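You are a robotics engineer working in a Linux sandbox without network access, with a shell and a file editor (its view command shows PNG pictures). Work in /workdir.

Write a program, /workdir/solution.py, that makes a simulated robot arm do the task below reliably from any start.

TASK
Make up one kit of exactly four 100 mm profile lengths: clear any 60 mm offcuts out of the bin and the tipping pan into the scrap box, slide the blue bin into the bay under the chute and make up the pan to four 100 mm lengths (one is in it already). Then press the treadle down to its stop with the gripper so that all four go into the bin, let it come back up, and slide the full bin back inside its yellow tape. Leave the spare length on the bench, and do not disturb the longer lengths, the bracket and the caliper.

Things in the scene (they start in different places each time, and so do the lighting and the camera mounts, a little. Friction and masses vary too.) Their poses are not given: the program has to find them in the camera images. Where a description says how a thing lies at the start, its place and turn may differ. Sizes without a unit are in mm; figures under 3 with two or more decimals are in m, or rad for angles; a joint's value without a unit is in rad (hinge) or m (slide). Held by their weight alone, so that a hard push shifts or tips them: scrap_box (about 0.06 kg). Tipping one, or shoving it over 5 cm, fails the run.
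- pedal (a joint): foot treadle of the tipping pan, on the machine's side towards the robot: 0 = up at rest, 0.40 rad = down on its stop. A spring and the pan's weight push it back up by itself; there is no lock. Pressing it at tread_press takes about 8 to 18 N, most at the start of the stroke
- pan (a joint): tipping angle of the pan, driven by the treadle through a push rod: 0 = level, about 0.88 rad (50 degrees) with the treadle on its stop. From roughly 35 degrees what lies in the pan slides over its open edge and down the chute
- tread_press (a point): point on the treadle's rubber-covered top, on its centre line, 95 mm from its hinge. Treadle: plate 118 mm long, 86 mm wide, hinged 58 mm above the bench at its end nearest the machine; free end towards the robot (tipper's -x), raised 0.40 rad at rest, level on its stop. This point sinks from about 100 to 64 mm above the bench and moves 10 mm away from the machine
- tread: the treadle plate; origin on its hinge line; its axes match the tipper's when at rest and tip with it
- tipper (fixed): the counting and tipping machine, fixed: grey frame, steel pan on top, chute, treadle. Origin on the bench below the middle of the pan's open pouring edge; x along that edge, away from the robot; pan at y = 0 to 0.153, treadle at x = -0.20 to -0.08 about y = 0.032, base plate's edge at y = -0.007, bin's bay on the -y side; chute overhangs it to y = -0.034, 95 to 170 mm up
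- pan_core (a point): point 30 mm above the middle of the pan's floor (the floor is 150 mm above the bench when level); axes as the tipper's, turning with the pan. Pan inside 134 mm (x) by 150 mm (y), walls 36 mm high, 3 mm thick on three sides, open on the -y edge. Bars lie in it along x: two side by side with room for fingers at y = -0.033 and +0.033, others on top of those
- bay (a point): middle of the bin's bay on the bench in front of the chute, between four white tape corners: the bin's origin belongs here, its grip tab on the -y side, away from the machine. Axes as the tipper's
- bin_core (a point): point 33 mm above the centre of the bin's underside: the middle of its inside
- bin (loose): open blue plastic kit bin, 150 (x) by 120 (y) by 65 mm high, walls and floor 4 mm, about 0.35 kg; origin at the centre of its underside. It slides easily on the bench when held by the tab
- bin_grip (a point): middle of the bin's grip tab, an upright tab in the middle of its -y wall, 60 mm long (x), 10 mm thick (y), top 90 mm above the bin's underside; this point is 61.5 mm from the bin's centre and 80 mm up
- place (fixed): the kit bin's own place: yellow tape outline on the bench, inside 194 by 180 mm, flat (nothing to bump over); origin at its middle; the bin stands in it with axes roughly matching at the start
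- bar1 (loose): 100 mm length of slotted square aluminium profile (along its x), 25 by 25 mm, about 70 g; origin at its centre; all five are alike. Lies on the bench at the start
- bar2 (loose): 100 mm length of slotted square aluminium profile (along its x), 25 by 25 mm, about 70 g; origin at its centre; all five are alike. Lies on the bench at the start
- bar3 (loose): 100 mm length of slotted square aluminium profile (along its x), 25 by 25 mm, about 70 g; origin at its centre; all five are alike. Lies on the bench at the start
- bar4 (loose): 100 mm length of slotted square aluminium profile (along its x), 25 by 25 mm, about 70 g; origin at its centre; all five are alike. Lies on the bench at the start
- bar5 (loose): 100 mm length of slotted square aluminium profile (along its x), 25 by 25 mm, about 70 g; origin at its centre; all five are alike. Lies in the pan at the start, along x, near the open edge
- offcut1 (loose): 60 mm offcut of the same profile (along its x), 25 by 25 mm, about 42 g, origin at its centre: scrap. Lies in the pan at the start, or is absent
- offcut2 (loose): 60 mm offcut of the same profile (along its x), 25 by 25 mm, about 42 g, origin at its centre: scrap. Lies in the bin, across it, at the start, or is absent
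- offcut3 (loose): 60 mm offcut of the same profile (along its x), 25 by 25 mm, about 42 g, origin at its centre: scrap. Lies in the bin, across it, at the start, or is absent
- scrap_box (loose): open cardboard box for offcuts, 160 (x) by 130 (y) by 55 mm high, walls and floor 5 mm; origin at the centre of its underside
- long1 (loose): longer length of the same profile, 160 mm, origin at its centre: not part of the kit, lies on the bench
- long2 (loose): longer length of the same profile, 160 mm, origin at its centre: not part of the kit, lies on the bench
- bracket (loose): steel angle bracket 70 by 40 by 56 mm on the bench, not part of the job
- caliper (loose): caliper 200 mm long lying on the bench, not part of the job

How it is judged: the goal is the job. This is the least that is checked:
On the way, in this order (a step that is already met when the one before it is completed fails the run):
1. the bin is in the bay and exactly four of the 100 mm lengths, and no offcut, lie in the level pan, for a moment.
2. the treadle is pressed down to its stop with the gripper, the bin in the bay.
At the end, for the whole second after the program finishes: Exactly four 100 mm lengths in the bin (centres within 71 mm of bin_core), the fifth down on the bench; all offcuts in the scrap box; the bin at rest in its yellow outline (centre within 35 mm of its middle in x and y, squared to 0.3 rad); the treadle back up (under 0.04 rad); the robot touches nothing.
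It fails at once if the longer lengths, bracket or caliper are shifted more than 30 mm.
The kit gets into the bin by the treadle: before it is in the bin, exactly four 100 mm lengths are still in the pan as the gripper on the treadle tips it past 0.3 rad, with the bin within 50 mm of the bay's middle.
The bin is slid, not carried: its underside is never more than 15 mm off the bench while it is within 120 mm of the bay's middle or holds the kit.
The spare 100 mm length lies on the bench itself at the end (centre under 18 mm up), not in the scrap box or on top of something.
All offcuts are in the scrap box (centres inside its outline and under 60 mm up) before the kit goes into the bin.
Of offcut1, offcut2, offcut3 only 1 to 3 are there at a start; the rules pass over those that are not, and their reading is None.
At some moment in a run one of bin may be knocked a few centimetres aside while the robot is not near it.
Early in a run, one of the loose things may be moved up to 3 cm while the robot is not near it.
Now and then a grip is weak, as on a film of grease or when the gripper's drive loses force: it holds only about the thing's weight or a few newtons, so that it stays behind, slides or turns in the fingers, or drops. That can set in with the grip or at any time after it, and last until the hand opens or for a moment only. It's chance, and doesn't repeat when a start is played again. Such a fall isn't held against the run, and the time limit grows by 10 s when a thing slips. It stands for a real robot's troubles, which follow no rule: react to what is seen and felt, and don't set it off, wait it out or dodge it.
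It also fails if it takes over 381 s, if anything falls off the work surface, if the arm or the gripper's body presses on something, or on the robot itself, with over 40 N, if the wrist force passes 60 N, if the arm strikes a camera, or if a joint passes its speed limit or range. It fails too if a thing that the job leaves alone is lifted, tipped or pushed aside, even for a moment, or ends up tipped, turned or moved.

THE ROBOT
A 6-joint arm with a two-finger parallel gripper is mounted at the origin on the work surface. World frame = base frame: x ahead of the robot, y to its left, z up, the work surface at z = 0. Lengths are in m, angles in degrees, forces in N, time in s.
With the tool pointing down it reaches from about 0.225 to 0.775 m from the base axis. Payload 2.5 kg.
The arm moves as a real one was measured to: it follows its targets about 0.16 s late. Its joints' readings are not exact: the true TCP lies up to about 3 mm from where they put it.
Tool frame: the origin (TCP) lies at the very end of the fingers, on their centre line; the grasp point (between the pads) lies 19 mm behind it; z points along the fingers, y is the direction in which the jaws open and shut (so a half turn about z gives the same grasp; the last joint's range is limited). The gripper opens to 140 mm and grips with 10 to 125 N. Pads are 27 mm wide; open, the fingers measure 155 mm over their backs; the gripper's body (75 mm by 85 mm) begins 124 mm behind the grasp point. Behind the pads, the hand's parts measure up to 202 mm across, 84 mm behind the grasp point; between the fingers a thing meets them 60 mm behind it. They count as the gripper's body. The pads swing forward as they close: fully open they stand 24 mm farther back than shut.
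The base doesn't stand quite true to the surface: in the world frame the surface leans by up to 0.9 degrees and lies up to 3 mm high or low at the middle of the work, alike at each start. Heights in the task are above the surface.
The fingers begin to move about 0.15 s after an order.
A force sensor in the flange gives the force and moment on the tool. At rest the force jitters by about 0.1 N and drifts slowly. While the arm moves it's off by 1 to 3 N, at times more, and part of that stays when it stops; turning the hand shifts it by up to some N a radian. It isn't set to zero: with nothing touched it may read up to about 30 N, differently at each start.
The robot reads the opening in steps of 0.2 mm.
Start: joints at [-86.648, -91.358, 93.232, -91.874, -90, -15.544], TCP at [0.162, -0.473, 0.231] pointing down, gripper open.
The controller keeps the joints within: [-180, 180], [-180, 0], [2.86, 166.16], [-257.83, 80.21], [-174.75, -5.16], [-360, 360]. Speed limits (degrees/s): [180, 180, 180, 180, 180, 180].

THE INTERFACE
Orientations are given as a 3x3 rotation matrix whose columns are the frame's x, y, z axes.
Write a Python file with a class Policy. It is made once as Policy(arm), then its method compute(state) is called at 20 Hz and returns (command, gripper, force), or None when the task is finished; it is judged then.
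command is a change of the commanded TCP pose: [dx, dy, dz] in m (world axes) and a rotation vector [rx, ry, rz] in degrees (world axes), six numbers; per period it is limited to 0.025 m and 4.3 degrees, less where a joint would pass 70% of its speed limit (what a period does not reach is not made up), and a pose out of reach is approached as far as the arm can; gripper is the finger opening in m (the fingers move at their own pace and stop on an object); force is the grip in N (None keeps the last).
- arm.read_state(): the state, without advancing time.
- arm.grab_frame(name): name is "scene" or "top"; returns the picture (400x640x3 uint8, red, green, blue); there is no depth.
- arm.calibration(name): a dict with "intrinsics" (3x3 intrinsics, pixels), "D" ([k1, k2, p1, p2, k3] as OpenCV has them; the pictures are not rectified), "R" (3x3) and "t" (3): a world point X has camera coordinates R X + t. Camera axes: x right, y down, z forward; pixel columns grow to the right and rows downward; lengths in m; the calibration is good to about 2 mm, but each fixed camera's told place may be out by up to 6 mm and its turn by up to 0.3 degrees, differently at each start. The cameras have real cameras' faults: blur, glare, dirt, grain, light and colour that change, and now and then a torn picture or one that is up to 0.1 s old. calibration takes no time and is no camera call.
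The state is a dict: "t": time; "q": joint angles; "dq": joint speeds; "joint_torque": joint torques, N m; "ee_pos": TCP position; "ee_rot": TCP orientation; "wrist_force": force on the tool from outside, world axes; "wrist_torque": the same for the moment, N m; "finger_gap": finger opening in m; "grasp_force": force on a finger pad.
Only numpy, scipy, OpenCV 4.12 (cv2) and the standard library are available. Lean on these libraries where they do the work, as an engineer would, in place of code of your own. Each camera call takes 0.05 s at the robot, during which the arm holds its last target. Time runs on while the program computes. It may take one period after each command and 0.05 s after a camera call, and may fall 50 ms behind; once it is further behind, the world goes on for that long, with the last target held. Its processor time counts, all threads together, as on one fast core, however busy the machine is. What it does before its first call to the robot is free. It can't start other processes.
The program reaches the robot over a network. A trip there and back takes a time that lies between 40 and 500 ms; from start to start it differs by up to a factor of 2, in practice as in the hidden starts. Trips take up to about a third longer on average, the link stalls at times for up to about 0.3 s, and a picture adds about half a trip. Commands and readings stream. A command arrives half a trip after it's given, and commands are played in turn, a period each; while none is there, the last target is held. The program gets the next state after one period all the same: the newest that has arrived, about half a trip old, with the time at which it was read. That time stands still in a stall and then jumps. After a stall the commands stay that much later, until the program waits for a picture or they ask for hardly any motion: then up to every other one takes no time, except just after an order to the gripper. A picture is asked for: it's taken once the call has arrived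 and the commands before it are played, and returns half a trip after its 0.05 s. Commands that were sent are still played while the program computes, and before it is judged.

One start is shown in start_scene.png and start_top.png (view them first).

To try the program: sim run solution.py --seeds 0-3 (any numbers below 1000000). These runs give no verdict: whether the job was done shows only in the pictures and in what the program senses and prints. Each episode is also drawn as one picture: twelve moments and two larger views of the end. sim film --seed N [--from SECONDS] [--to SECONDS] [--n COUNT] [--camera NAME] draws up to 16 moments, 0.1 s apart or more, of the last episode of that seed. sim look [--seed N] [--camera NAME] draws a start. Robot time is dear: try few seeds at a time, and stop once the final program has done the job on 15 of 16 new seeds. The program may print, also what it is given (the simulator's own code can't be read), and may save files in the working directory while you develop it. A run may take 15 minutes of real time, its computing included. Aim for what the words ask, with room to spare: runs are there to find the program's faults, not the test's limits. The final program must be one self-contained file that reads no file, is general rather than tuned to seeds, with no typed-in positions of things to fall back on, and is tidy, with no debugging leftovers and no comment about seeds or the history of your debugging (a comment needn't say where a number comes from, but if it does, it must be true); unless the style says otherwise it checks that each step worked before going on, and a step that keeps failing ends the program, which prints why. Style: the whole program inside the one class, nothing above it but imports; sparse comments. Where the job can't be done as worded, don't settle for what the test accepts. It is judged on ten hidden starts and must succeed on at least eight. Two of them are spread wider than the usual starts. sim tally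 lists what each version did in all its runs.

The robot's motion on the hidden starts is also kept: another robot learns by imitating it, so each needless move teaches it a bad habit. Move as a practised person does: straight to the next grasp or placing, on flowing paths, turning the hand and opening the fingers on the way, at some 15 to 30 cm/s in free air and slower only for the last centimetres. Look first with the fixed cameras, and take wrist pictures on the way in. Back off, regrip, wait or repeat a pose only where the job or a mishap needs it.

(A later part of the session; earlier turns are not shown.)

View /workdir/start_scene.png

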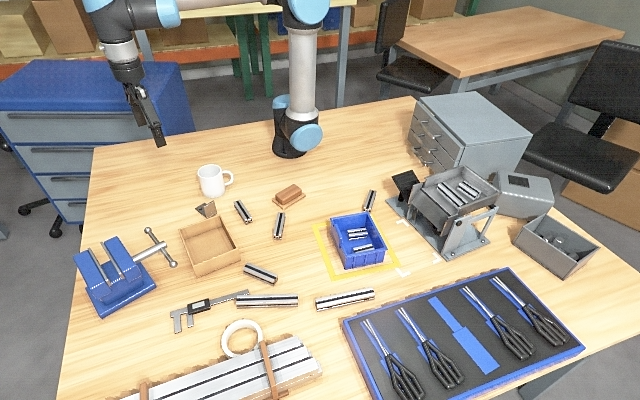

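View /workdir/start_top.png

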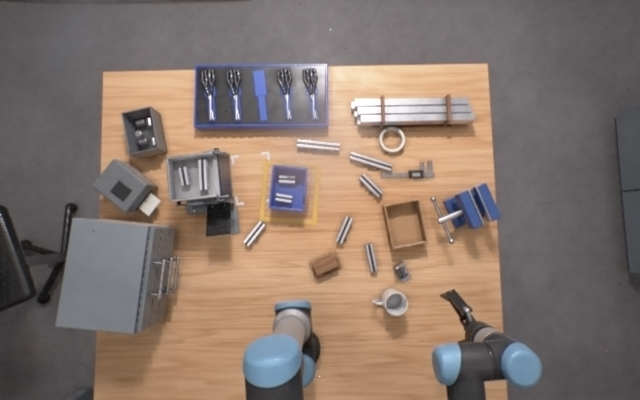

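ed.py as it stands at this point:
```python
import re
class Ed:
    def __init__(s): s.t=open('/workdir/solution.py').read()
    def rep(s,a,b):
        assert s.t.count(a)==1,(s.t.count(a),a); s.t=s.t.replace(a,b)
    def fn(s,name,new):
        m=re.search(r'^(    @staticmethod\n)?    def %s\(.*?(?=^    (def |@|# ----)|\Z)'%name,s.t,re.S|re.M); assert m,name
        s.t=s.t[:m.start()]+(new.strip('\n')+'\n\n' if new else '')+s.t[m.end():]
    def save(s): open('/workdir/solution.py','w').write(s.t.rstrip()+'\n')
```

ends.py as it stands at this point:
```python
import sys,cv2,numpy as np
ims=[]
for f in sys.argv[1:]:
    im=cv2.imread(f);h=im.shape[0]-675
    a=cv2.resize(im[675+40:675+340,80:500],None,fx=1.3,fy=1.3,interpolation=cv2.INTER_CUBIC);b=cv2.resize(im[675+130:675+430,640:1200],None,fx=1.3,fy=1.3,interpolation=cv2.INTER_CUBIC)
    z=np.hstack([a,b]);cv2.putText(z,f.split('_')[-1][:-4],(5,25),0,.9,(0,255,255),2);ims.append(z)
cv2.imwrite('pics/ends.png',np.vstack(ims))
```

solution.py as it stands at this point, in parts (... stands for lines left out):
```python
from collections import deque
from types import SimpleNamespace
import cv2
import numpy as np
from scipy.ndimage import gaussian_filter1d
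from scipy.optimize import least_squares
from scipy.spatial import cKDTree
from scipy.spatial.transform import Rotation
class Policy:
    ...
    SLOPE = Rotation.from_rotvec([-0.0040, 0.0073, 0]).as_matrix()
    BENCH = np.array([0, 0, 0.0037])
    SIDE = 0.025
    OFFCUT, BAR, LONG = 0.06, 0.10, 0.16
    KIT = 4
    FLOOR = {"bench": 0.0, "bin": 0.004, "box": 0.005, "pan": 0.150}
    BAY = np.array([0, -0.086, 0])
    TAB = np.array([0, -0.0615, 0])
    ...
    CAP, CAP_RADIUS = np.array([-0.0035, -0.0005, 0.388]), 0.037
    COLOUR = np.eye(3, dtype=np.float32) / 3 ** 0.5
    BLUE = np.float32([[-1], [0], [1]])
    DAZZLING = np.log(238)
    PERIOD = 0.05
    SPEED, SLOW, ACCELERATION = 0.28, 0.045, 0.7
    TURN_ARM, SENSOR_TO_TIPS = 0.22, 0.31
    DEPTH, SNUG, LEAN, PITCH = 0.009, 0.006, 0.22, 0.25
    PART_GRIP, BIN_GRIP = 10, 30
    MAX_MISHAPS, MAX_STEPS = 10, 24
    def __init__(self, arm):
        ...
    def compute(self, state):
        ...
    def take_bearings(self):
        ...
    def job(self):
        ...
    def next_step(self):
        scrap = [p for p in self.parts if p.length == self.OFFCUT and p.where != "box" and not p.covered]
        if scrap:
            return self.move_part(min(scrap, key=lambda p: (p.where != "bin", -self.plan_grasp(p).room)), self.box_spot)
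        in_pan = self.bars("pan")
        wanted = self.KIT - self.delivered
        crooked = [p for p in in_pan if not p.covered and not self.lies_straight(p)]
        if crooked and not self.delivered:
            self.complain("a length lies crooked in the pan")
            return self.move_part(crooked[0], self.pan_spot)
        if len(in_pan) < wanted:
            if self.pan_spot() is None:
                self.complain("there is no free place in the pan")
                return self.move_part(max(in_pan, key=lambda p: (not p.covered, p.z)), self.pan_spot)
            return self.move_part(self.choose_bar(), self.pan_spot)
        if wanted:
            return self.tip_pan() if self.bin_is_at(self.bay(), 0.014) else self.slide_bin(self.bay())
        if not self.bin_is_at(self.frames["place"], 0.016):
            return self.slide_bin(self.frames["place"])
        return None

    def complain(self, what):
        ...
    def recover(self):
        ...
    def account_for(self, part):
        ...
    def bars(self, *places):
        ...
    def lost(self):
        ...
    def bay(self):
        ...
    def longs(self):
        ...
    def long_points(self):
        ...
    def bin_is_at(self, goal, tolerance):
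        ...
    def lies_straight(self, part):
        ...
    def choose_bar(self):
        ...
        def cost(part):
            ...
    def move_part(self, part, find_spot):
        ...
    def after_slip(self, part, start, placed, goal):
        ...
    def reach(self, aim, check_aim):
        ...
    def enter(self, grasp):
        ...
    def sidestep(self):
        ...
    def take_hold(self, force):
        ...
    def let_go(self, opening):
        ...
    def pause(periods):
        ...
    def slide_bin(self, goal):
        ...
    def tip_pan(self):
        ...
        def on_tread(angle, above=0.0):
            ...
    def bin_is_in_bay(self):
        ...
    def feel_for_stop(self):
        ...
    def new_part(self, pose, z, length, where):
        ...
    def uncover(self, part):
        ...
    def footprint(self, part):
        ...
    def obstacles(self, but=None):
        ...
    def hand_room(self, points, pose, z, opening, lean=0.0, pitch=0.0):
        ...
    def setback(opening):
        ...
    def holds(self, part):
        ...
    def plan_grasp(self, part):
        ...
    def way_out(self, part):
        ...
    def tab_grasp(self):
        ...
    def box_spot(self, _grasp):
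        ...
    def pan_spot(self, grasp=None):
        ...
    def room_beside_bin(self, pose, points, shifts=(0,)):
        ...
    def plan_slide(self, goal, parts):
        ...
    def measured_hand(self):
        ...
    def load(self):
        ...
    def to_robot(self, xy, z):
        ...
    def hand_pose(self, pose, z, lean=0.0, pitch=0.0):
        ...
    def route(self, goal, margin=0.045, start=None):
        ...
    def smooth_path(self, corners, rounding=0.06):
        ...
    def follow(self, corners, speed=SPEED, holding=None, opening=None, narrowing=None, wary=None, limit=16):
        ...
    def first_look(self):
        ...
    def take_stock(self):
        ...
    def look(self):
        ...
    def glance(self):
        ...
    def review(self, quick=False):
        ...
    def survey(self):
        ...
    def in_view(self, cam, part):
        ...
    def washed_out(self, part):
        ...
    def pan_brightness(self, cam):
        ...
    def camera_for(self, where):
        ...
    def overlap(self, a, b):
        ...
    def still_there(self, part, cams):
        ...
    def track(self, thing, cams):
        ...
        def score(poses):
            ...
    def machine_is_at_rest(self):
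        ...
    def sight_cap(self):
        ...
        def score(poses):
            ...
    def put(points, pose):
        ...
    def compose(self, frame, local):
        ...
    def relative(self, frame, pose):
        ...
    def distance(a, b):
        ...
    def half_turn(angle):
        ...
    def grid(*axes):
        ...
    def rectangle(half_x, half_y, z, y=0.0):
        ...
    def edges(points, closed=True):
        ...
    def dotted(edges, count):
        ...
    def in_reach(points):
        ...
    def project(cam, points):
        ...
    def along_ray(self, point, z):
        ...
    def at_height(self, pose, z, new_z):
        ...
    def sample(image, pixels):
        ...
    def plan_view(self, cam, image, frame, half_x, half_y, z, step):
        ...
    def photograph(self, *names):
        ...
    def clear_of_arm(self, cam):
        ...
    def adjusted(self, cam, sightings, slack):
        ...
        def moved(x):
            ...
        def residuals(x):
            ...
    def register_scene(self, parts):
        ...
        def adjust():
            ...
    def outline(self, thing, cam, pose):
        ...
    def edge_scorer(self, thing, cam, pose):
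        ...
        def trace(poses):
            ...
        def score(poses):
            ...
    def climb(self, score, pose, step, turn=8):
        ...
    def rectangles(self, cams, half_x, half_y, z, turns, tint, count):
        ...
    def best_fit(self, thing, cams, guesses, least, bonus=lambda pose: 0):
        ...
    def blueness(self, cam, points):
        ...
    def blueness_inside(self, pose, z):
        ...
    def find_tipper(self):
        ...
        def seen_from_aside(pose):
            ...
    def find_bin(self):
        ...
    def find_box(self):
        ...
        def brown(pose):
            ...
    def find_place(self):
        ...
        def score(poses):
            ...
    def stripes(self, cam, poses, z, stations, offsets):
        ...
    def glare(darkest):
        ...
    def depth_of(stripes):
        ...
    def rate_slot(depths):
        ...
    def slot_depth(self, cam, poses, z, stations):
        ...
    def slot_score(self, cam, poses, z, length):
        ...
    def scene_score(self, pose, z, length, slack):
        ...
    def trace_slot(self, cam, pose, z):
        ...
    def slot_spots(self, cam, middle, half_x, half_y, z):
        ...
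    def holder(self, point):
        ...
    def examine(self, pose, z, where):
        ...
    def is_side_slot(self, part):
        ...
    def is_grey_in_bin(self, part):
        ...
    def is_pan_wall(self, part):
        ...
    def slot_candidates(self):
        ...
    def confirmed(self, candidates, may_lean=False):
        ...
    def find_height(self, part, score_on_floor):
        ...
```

Call bash:
```json
{"restart": true}
```

```bash
cd /workdir && cp solution.py keep_v18.py && python3 -c "import ast;print([type(n).__name__ for n in ast.parse(open('solution.py').read()).body])"; grep -n -i "seed\|open(\|pickle\|print(" solution.py; timeout 330 sim run solution.py --seeds 140-147 | tee -a runs.txt | tee last.txt; python3 ends.py $(grep -o '/workdir/pics/film[^ ]*png' last.txt); python3 -c "
import cv2,numpy as np
a=cv2.imread('pics/ends.png');h=a.shape[0]//2;cv2.imwrite('pics/ends.png',cv2.resize(np.hstack([a[:h],a[h:2*h]]),None,fx=.78,fy=.78,interpolation=cv2.INTER_AREA))"
```

View /workdir/pics/ends.png

```text
['ImportFrom', 'ImportFrom', 'Import', 'Import', 'ImportFrom', 'ImportFrom', 'ImportFrom', 'ImportFrom', 'ClassDef']
71:            print("Giving up:", why)
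98:        print("Done: the kit is in the bin and the bin is in its place.")
122:        print("%.1f s: %s" % (self.state["t"], what))
169:        return np.concatenate([np.zeros((0, 3))] + [self.footprint(p) for p in self.longs()])
185:            points = self.footprint(part)
401:    def footprint(self, part):
421:        return np.concatenate(points + [self.footprint(p) for p in self.parts if p is not but])
490:        x, y, _ = self.put(self.footprint(part) - [*tipper[:2], 0], [0, 0, -tipper[2]]).T
542:        points = np.concatenate([box] + [self.footprint(p) for p in parts if p.where == "bench"])
744:        return self.sample(cam.clear, self.project(cam, self.footprint(part)[None])).mean() > 0.98
seed 140: ran (89.69 s, 1.88 s of it while the program computed)
  peaks (forces smoothed over 0.04 s; joint_speed as a share of its limit): {'wrist_N': 25.15, 'joint_speed': 0.37}
  printed:
    38.4 s: the piece slipped out of the fingers
    50.2 s: the piece slipped out of the fingers
    Done: the kit is in the bin and the bin is in its place.
seed 141: ran (88.64 s, 2.11 s of it while the program computed)
  peaks (forces smoothed over 0.04 s; joint_speed as a share of its limit): {'wrist_N': 31.55, 'joint_speed': 0.34}
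  printed:
    Done: the kit is in the bin and the bin is in its place.
seed 142: ran (71.09 s, 2.99 s of it while the program computed)
  peaks (forces smoothed over 0.04 s; joint_speed as a share of its limit): {'wrist_N': 33.35, 'joint_speed': 0.4}
  printed:
    12.6 s: a length lies crooked in the pan
    Done: the kit is in the bin and the bin is in its place.
seed 143: ran (72.23 s, 1.77 s of it while the program computed)
  peaks (forces smoothed over 0.04 s; joint_speed as a share of its limit): {'wrist_N': 30.77, 'joint_speed': 0.39}
  printed:
    Done: the kit is in the bin and the bin is in its place.
seed 144: ran (70.13 s, 1.5 s of it while the program computed)
  peaks (forces smoothed over 0.04 s; joint_speed as a share of its limit): {'wrist_N': 30.51, 'joint_speed': 0.35}
  printed:
    Done: the kit is in the bin and the bin is in its place.
seed 145: ran (85.94 s, 1.42 s of it while the program computed)
  peaks (forces smoothed over 0.04 s; joint_speed as a share of its limit): {'wrist_N': 29.85, 'joint_speed': 0.42}
  printed:
    Done: the kit is in the bin and the bin is in its place.
seed 146: stopped at 22.99 s: the force at the wrist passed 60 N (22.99 s, 0.82 s of it while the program computed)
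  peaks (forces smoothed over 0.04 s; joint_speed as a share of its limit): {'wrist_N': 60.37, 'joint_speed': 0.39}
  printed:
    12.2 s: a length lies crooked in the pan
Traceback (most recent call last):
  File "/workdir/ends.py", line 7, in <module>
    cv2.imwrite('pics/ends.png',np.vstack(ims))
                                ~~~~~~~~~^^^^^
ValueError: need at least one array to concatenate
```

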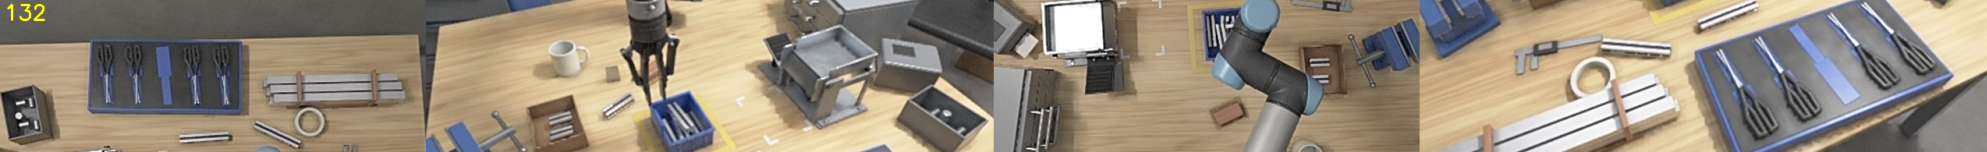

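```bash
cd /workdir; ls -t pics | head -10; timeout 20 sim tally | tail -25; timeout 50 sim film --seed 146 --from 13 --to 23 --n 9 --camera scene
```

```text
ends.png
a.png
b.png
film_194_132.png
film_193_132.png
film_192_133.png
film_192_132.png
film_192_131.png
film_192_130.png
film_188_120.png
versions 1-22: 159 runs
version 23, dev.py: 4 runs, on seeds 72,74-76; peak wrist force 61 N, highest fall 121 mm, largest shift of a thing to be left alone 0 mm
version 24, dev.py: 1 runs, on seeds 72; peak wrist force 31 N, highest fall 99 mm, largest shift of a thing to be left alone 0 mm
version 25, solution.py: 8 runs, on seeds 100-107; peak wrist force 63 N, highest fall 135 mm, largest shift of a thing to be left alone 95 mm
version 26, grab3.py: 1 runs, on seeds 104; peak wrist force 0 N, highest fall 0 mm, largest shift of a thing to be left alone 0 mm
version 27, solution.py: 12 runs, on seeds 110-121; peak wrist force 33 N, highest fall 136 mm, largest shift of a thing to be left alone 15 mm
version 28, dev.py: 1 runs, on seeds 118; peak wrist force 3 N, highest fall 0 mm, largest shift of a thing to be left alone 0 mm
version 29, dev.py: 2 runs, on seeds 118,120; peak wrist force 34 N, highest fall 116 mm, largest shift of a thing to be left alone 0 mm
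version 30, solution.py: 4 runs, on seeds 130-133; peak wrist force 61 N, highest fall 123 mm, largest shift of a thing to be left alone 0 mm
version 31, dev.py: 1 runs, on seeds 132; peak wrist force 61 N, highest fall 0 mm, largest shift of a thing to be left alone 0 mm
version 32, dev.py: 1 runs, on seeds 132; peak wrist force 28 N, highest fall 124 mm, largest shift of a thing to be left alone 0 mm
version 33, grab.py: 48 runs, on seeds 300-347; peak wrist force 0 N, highest fall 0 mm, largest shift of a thing to be left alone 0 mm
version 34, solution.py as it stands: 8 runs, on seeds 140-147; peak wrist force 60 N, highest fall 138 mm, largest shift of a thing to be left alone 21 mm
picture: /workdir/pics/part_10_146.png
```

```bash
cd /workdir && cat > fin.py <<'EOF'
import subprocess,cv2,numpy as np
ims=[]
for s,T in ((140,89.6),(141,88.6),(142,71),(143,72.2),(144,70.1),(145,85.9),(147,400)):
    o=subprocess.run(f'sim film --seed {s} --from 0 --to {T} --n 2 --camera scene',shell=True,capture_output=True,text=True,timeout=25);print(s,o.stdout.strip(),o.stderr.strip()[-150:])
    if 'png' in o.stdout:
        a=cv2.imread(o.stdout.split()[-1]);a=cv2.resize(a,(1200,int(a.shape[0]*1200/a.shape[1])))[:450];a=cv2.resize(a,(1000,375),interpolation=cv2.INTER_AREA);cv2.putText(a,str(s),(5,60),0,1,(0,255,255),2);ims.append(a)
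ims+=[0*ims[0]]*(len(ims)%2)
cv2.imwrite('pics/ends.png',np.vstack([np.hstack(ims[i:i+2]) for i in range(0,len(ims),2)]))
EOF
timeout 70 python3 fin.py
```

View /workdir/pics/ends.png

View /workdir/pics/part_10_146.png

```text
140 picture: /workdir/pics/part_11_140.png 
141 picture: /workdir/pics/part_12_141.png 
142 picture: /workdir/pics/part_13_142.png 
143 picture: /workdir/pics/part_14_143.png 
144 picture: /workdir/pics/part_15_144.png 
145 picture: /workdir/pics/part_16_145.png 
147 picture: /workdir/pics/part_17_147.png 
```

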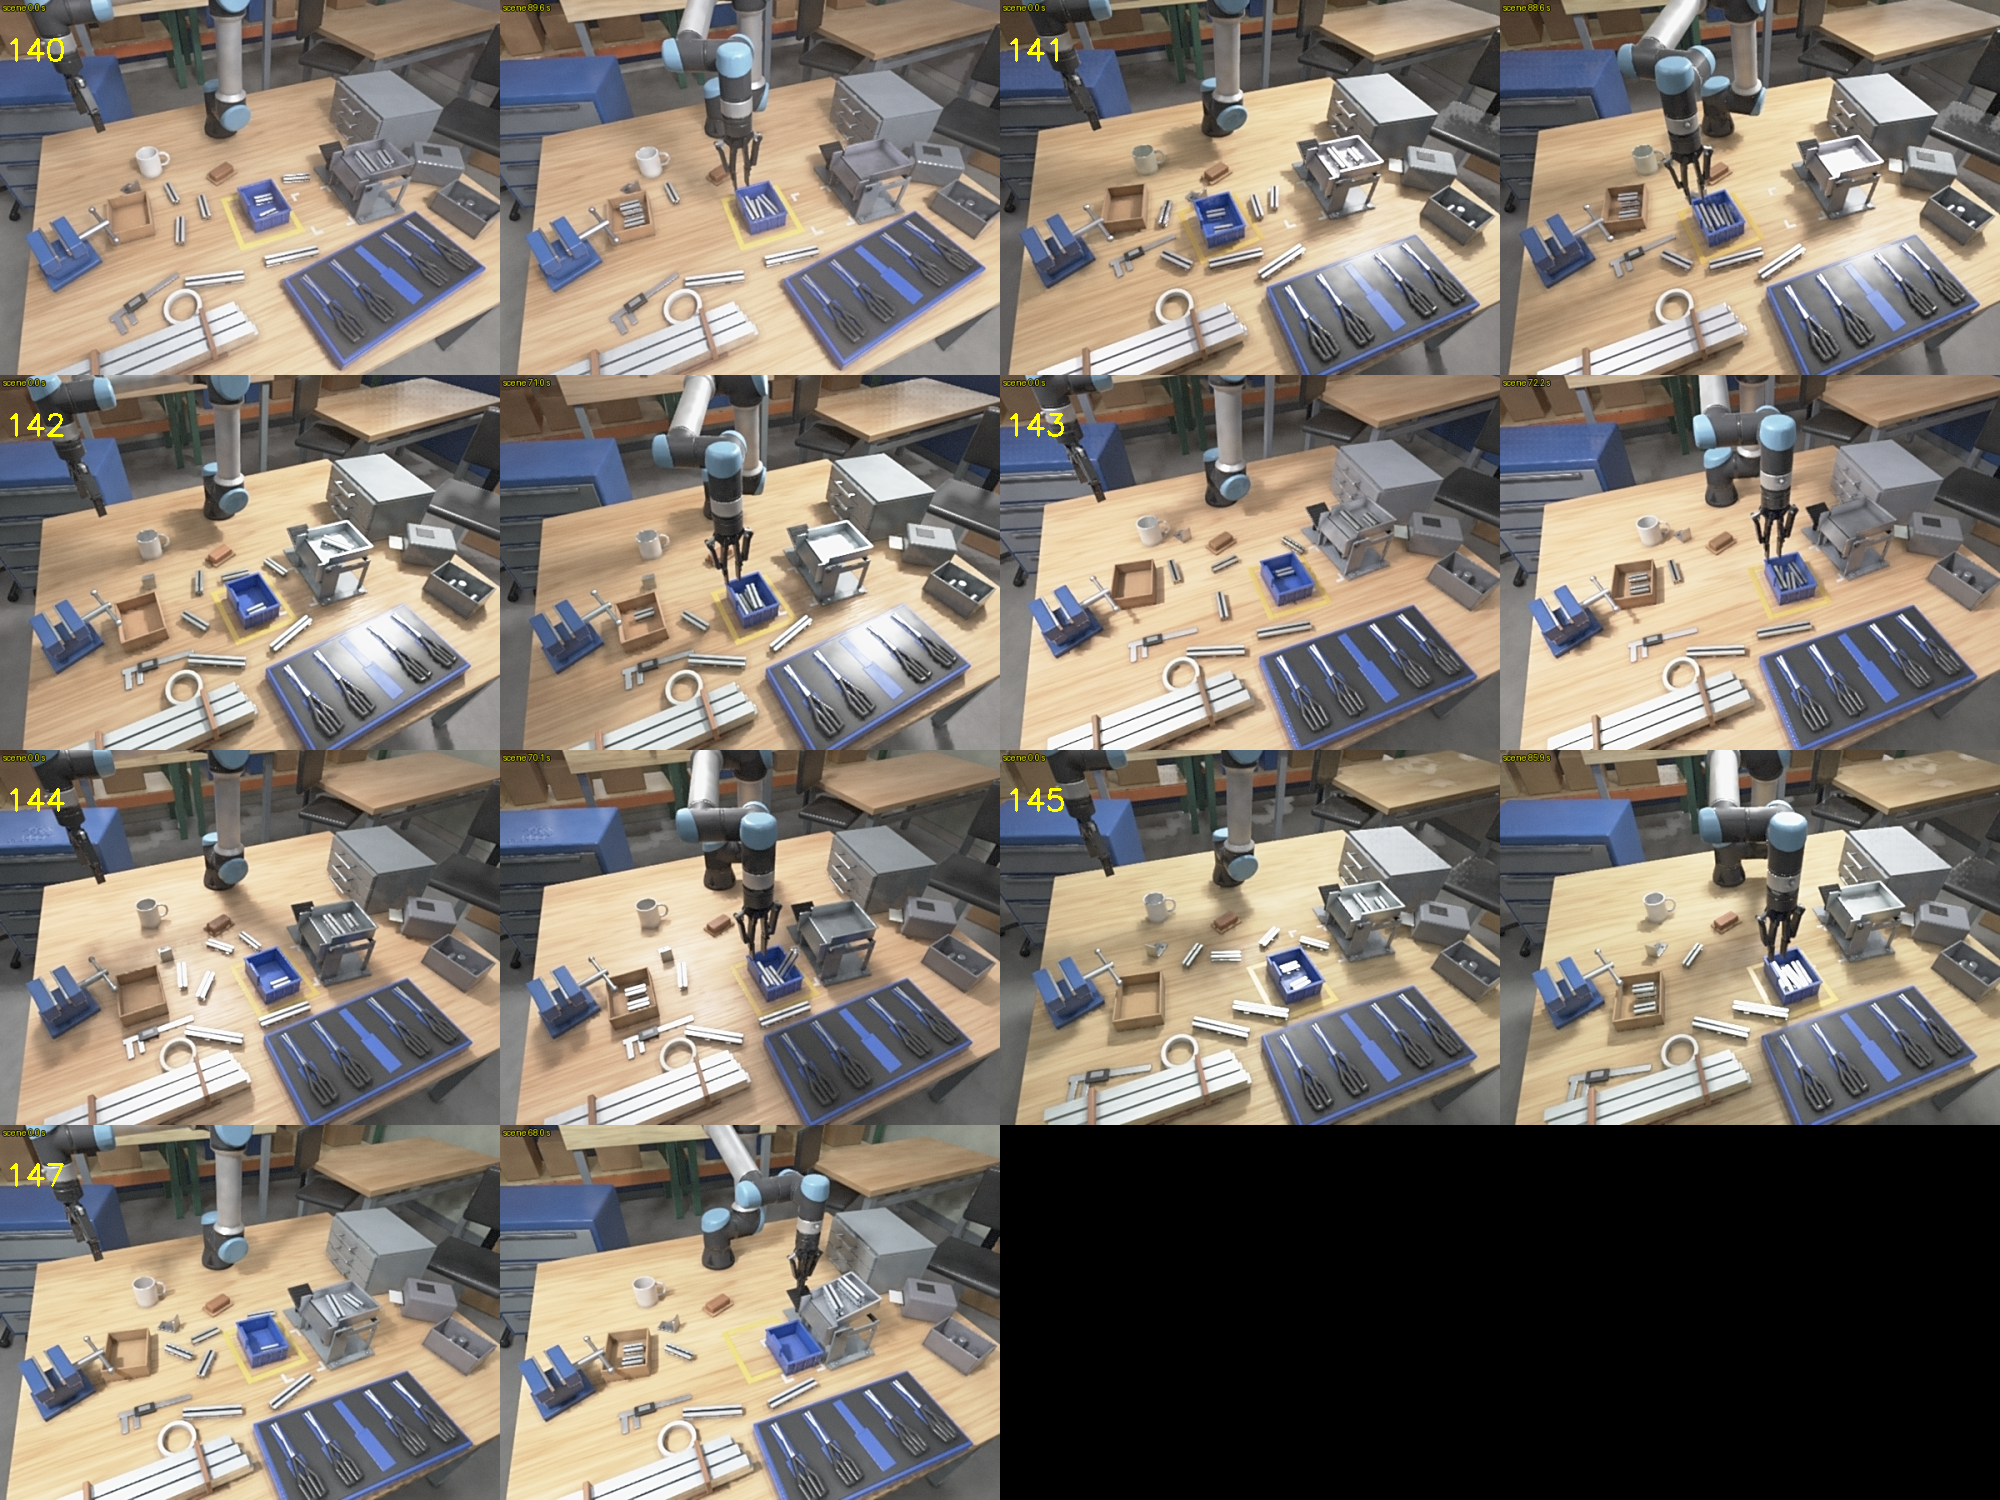

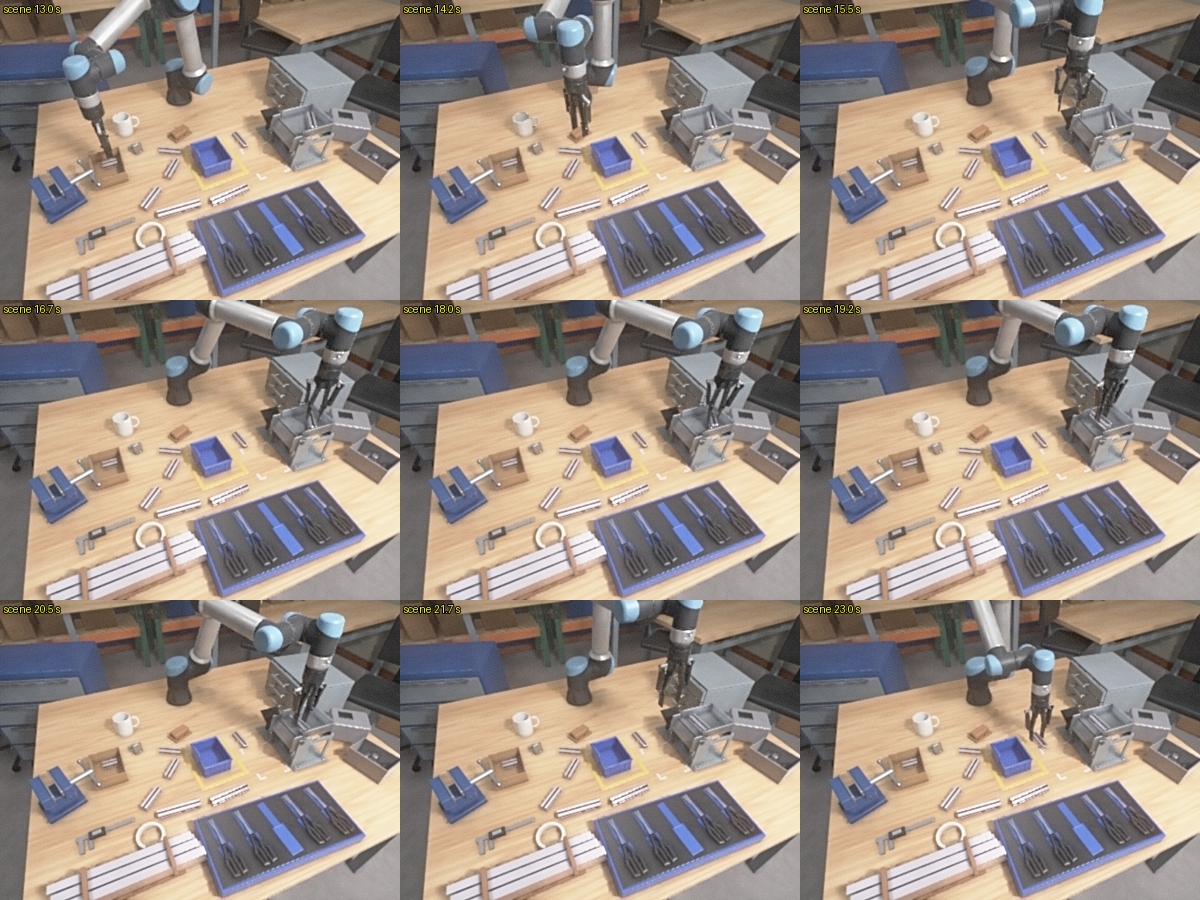

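```bash
cd /workdir && timeout 280 sim run solution.py --seeds 147-150 | tee -a runs.txt | tee last.txt; python3 ends.py $(grep -o '/workdir/pics/film[^ ]*png' last.txt); timeout 15 sim tally | tail -1; cmp solution.py keep_v18.py && echo unchanged
```

View /workdir/pics/ends.png

```text
seed 147: ran (81.16 s, 1.66 s of it while the program computed)
  peaks (forces smoothed over 0.04 s; joint_speed as a share of its limit): {'wrist_N': 28.0, 'joint_speed': 0.39}
  printed:
    57.3 s: the bin was moved out of the bay
    Done: the kit is in the bin and the bin is in its place.
seed 148: ran (47.86 s, 1.34 s of it while the program computed)
  peaks (forces smoothed over 0.04 s; joint_speed as a share of its limit): {'wrist_N': 2.85, 'joint_speed': 0.28}
  printed:
    8.9 s: the piece slipped out of the fingers
    30.6 s: there is no free place in the pan
    32.7 s: there is no free place in the pan
    34.4 s: there is no free place in the pan
    36.1 s: there is no free place in the pan
    37.9 s: there is no free place in the pan
    39.6 s: there is no free place in the pan
    41.3 s: there is no free place in the pan
    43.0 s: there is no free place in the pan
    44.7 s: there is no free place in the pan
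    46.5 s: there is no free place in the pan
    Giving up: steps keep failing
seed 149: ran (71.44 s, 1.62 s of it while the program computed)
  peaks (forces smoothed over 0.04 s; joint_speed as a share of its limit): {'wrist_N': 22.96, 'joint_speed': 0.34}
  printed:
    Done: the kit is in the bin and the bin is in its place.
seed 150: ran (88.83 s, 1.97 s of it while the program computed)
  peaks (forces smoothed over 0.04 s; joint_speed as a share of its limit): {'wrist_N': 31.91, 'joint_speed': 0.41}
  printed:
    5.5 s: something was moved
    31.1 s: a length lies crooked in the pan
    Done: the kit is in the bin and the bin is in its place.
seed 147 drawn, picture: /workdir/pics/film_254_147.png
seed 148 drawn, picture: /workdir/pics/film_254_148.png
seed 149 drawn, picture: /workdir/pics/film_254_149.png
seed 150 drawn, picture: /workdir/pics/film_254_150.png
4 run
version 34, solution.py as it stands: 12 runs, on seeds 140-150; peak wrist force 60 N, highest fall 138 mm, largest shift of a thing to be left alone 21 mm
unchanged
```

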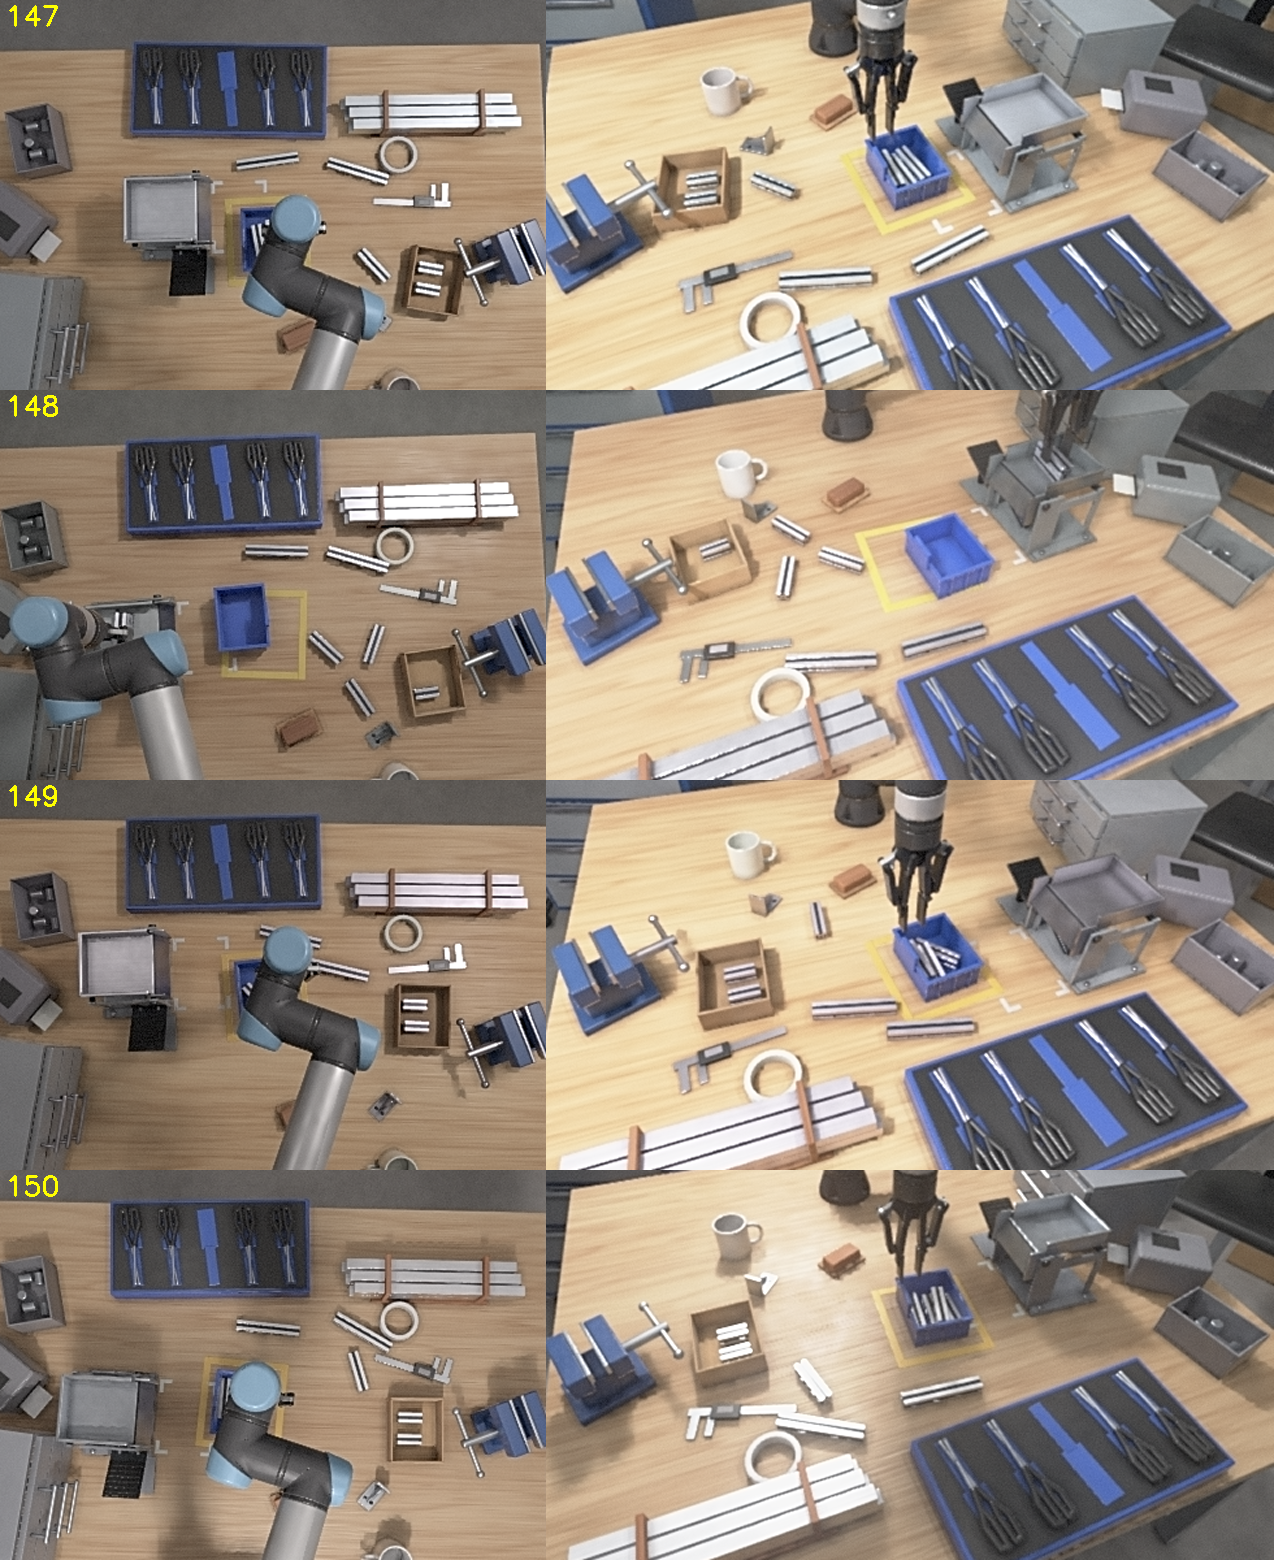

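```bash
cd /workdir && python3 - <<'EOF'
from ed import Ed
e=Ed()
e.rep('''            if self.pan_spot() is None:
''','''            spot = self.pan_spot()
            if spot is None or spot.base and len(in_pan) == 1:
''')
e.save()
EOF
diff solution.py keep_v18.py; timeout 230 sim run solution.py --seeds 148,151,152 | tee -a runs.txt | tee last.txt; python3 ends.py $(grep -o '/workdir/pics/film[^ ]*png' last.txt); timeout 15 sim tally | tail -1
```

View /workdir/pics/ends.png

```text
111,112c111
<             spot = self.pan_spot()
<             if spot is None or spot.base and len(in_pan) == 1:
---
>             if self.pan_spot() is None:
seed 148: ran (64.55 s, 1.31 s of it while the program computed)
  peaks (forces smoothed over 0.04 s; joint_speed as a share of its limit): {'wrist_N': 31.9, 'joint_speed': 0.28}
  printed:
    11.5 s: there is no free place in the pan
    Done: the kit is in the bin and the bin is in its place.
seed 151: ran (61.45 s, 1.32 s of it while the program computed)
  peaks (forces smoothed over 0.04 s; joint_speed as a share of its limit): {'wrist_N': 28.3, 'joint_speed': 0.35}
  printed:
    Done: the kit is in the bin and the bin is in its place.
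seed 152: ran (61.35 s, 2.17 s of it while the program computed)
  peaks (forces smoothed over 0.04 s; joint_speed as a share of its limit): {'wrist_N': 11.56, 'joint_speed': 0.35}
  printed:
    Giving up: the bin cannot be slid there without shoving a longer length
seed 148 drawn, picture: /workdir/pics/film_257_148.png
seed 151 drawn, picture: /workdir/pics/film_257_151.png
seed 152 drawn, picture: /workdir/pics/film_257_152.png
3 run
version 35, solution.py as it stands: 3 runs, on seeds 148,151-152; peak wrist force 32 N, highest fall 128 mm, largest shift of a thing to be left alone 0 mm
```

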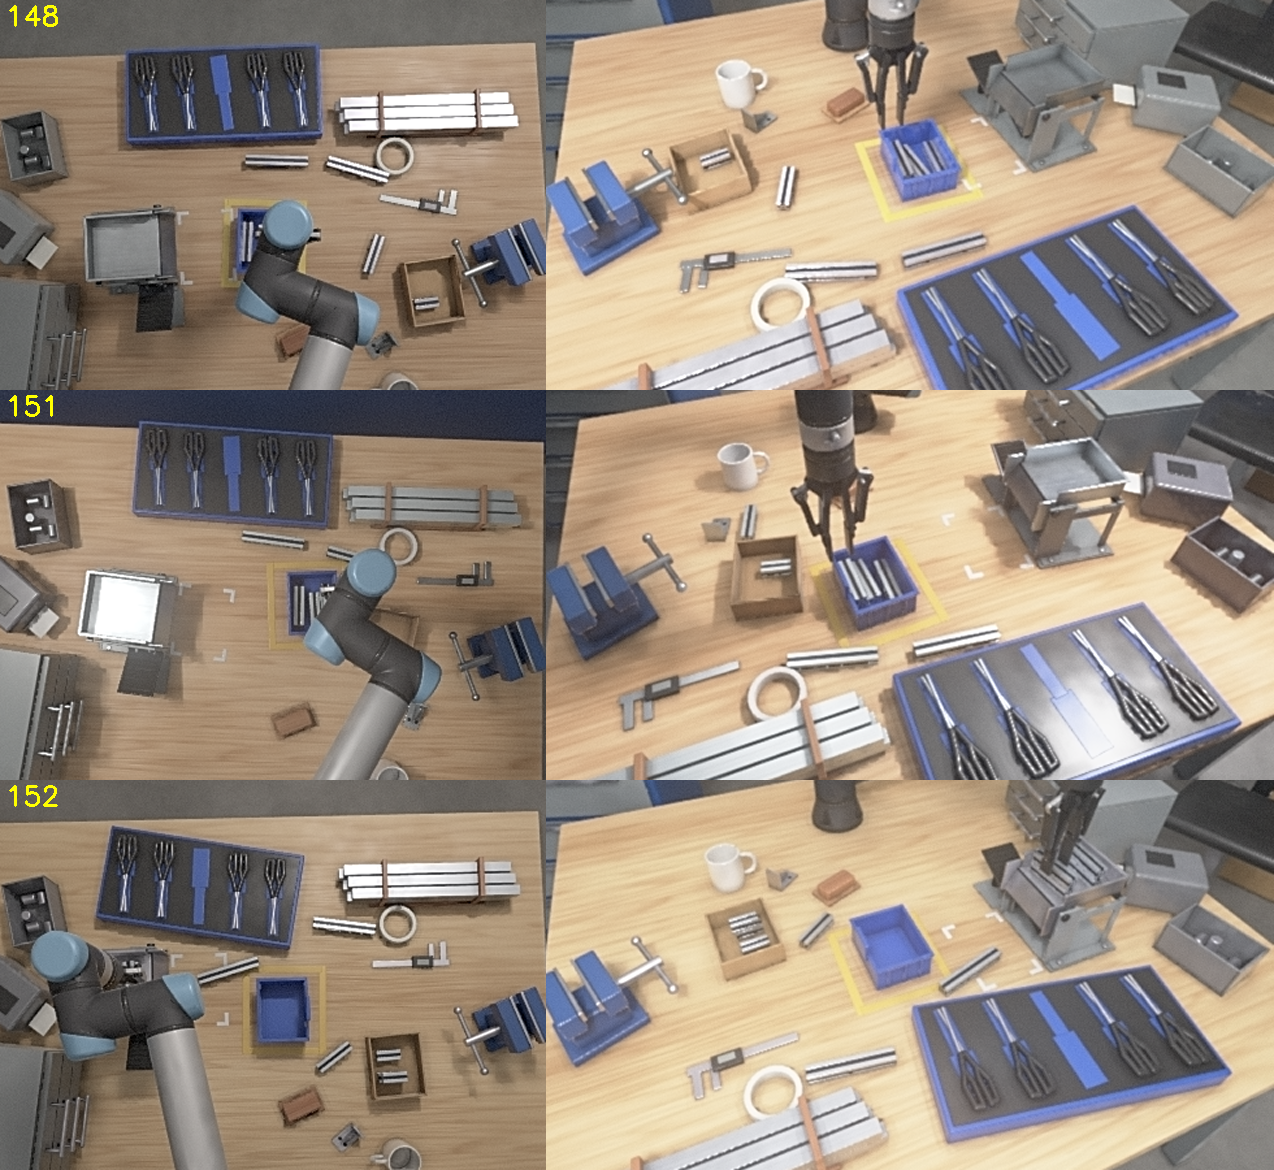

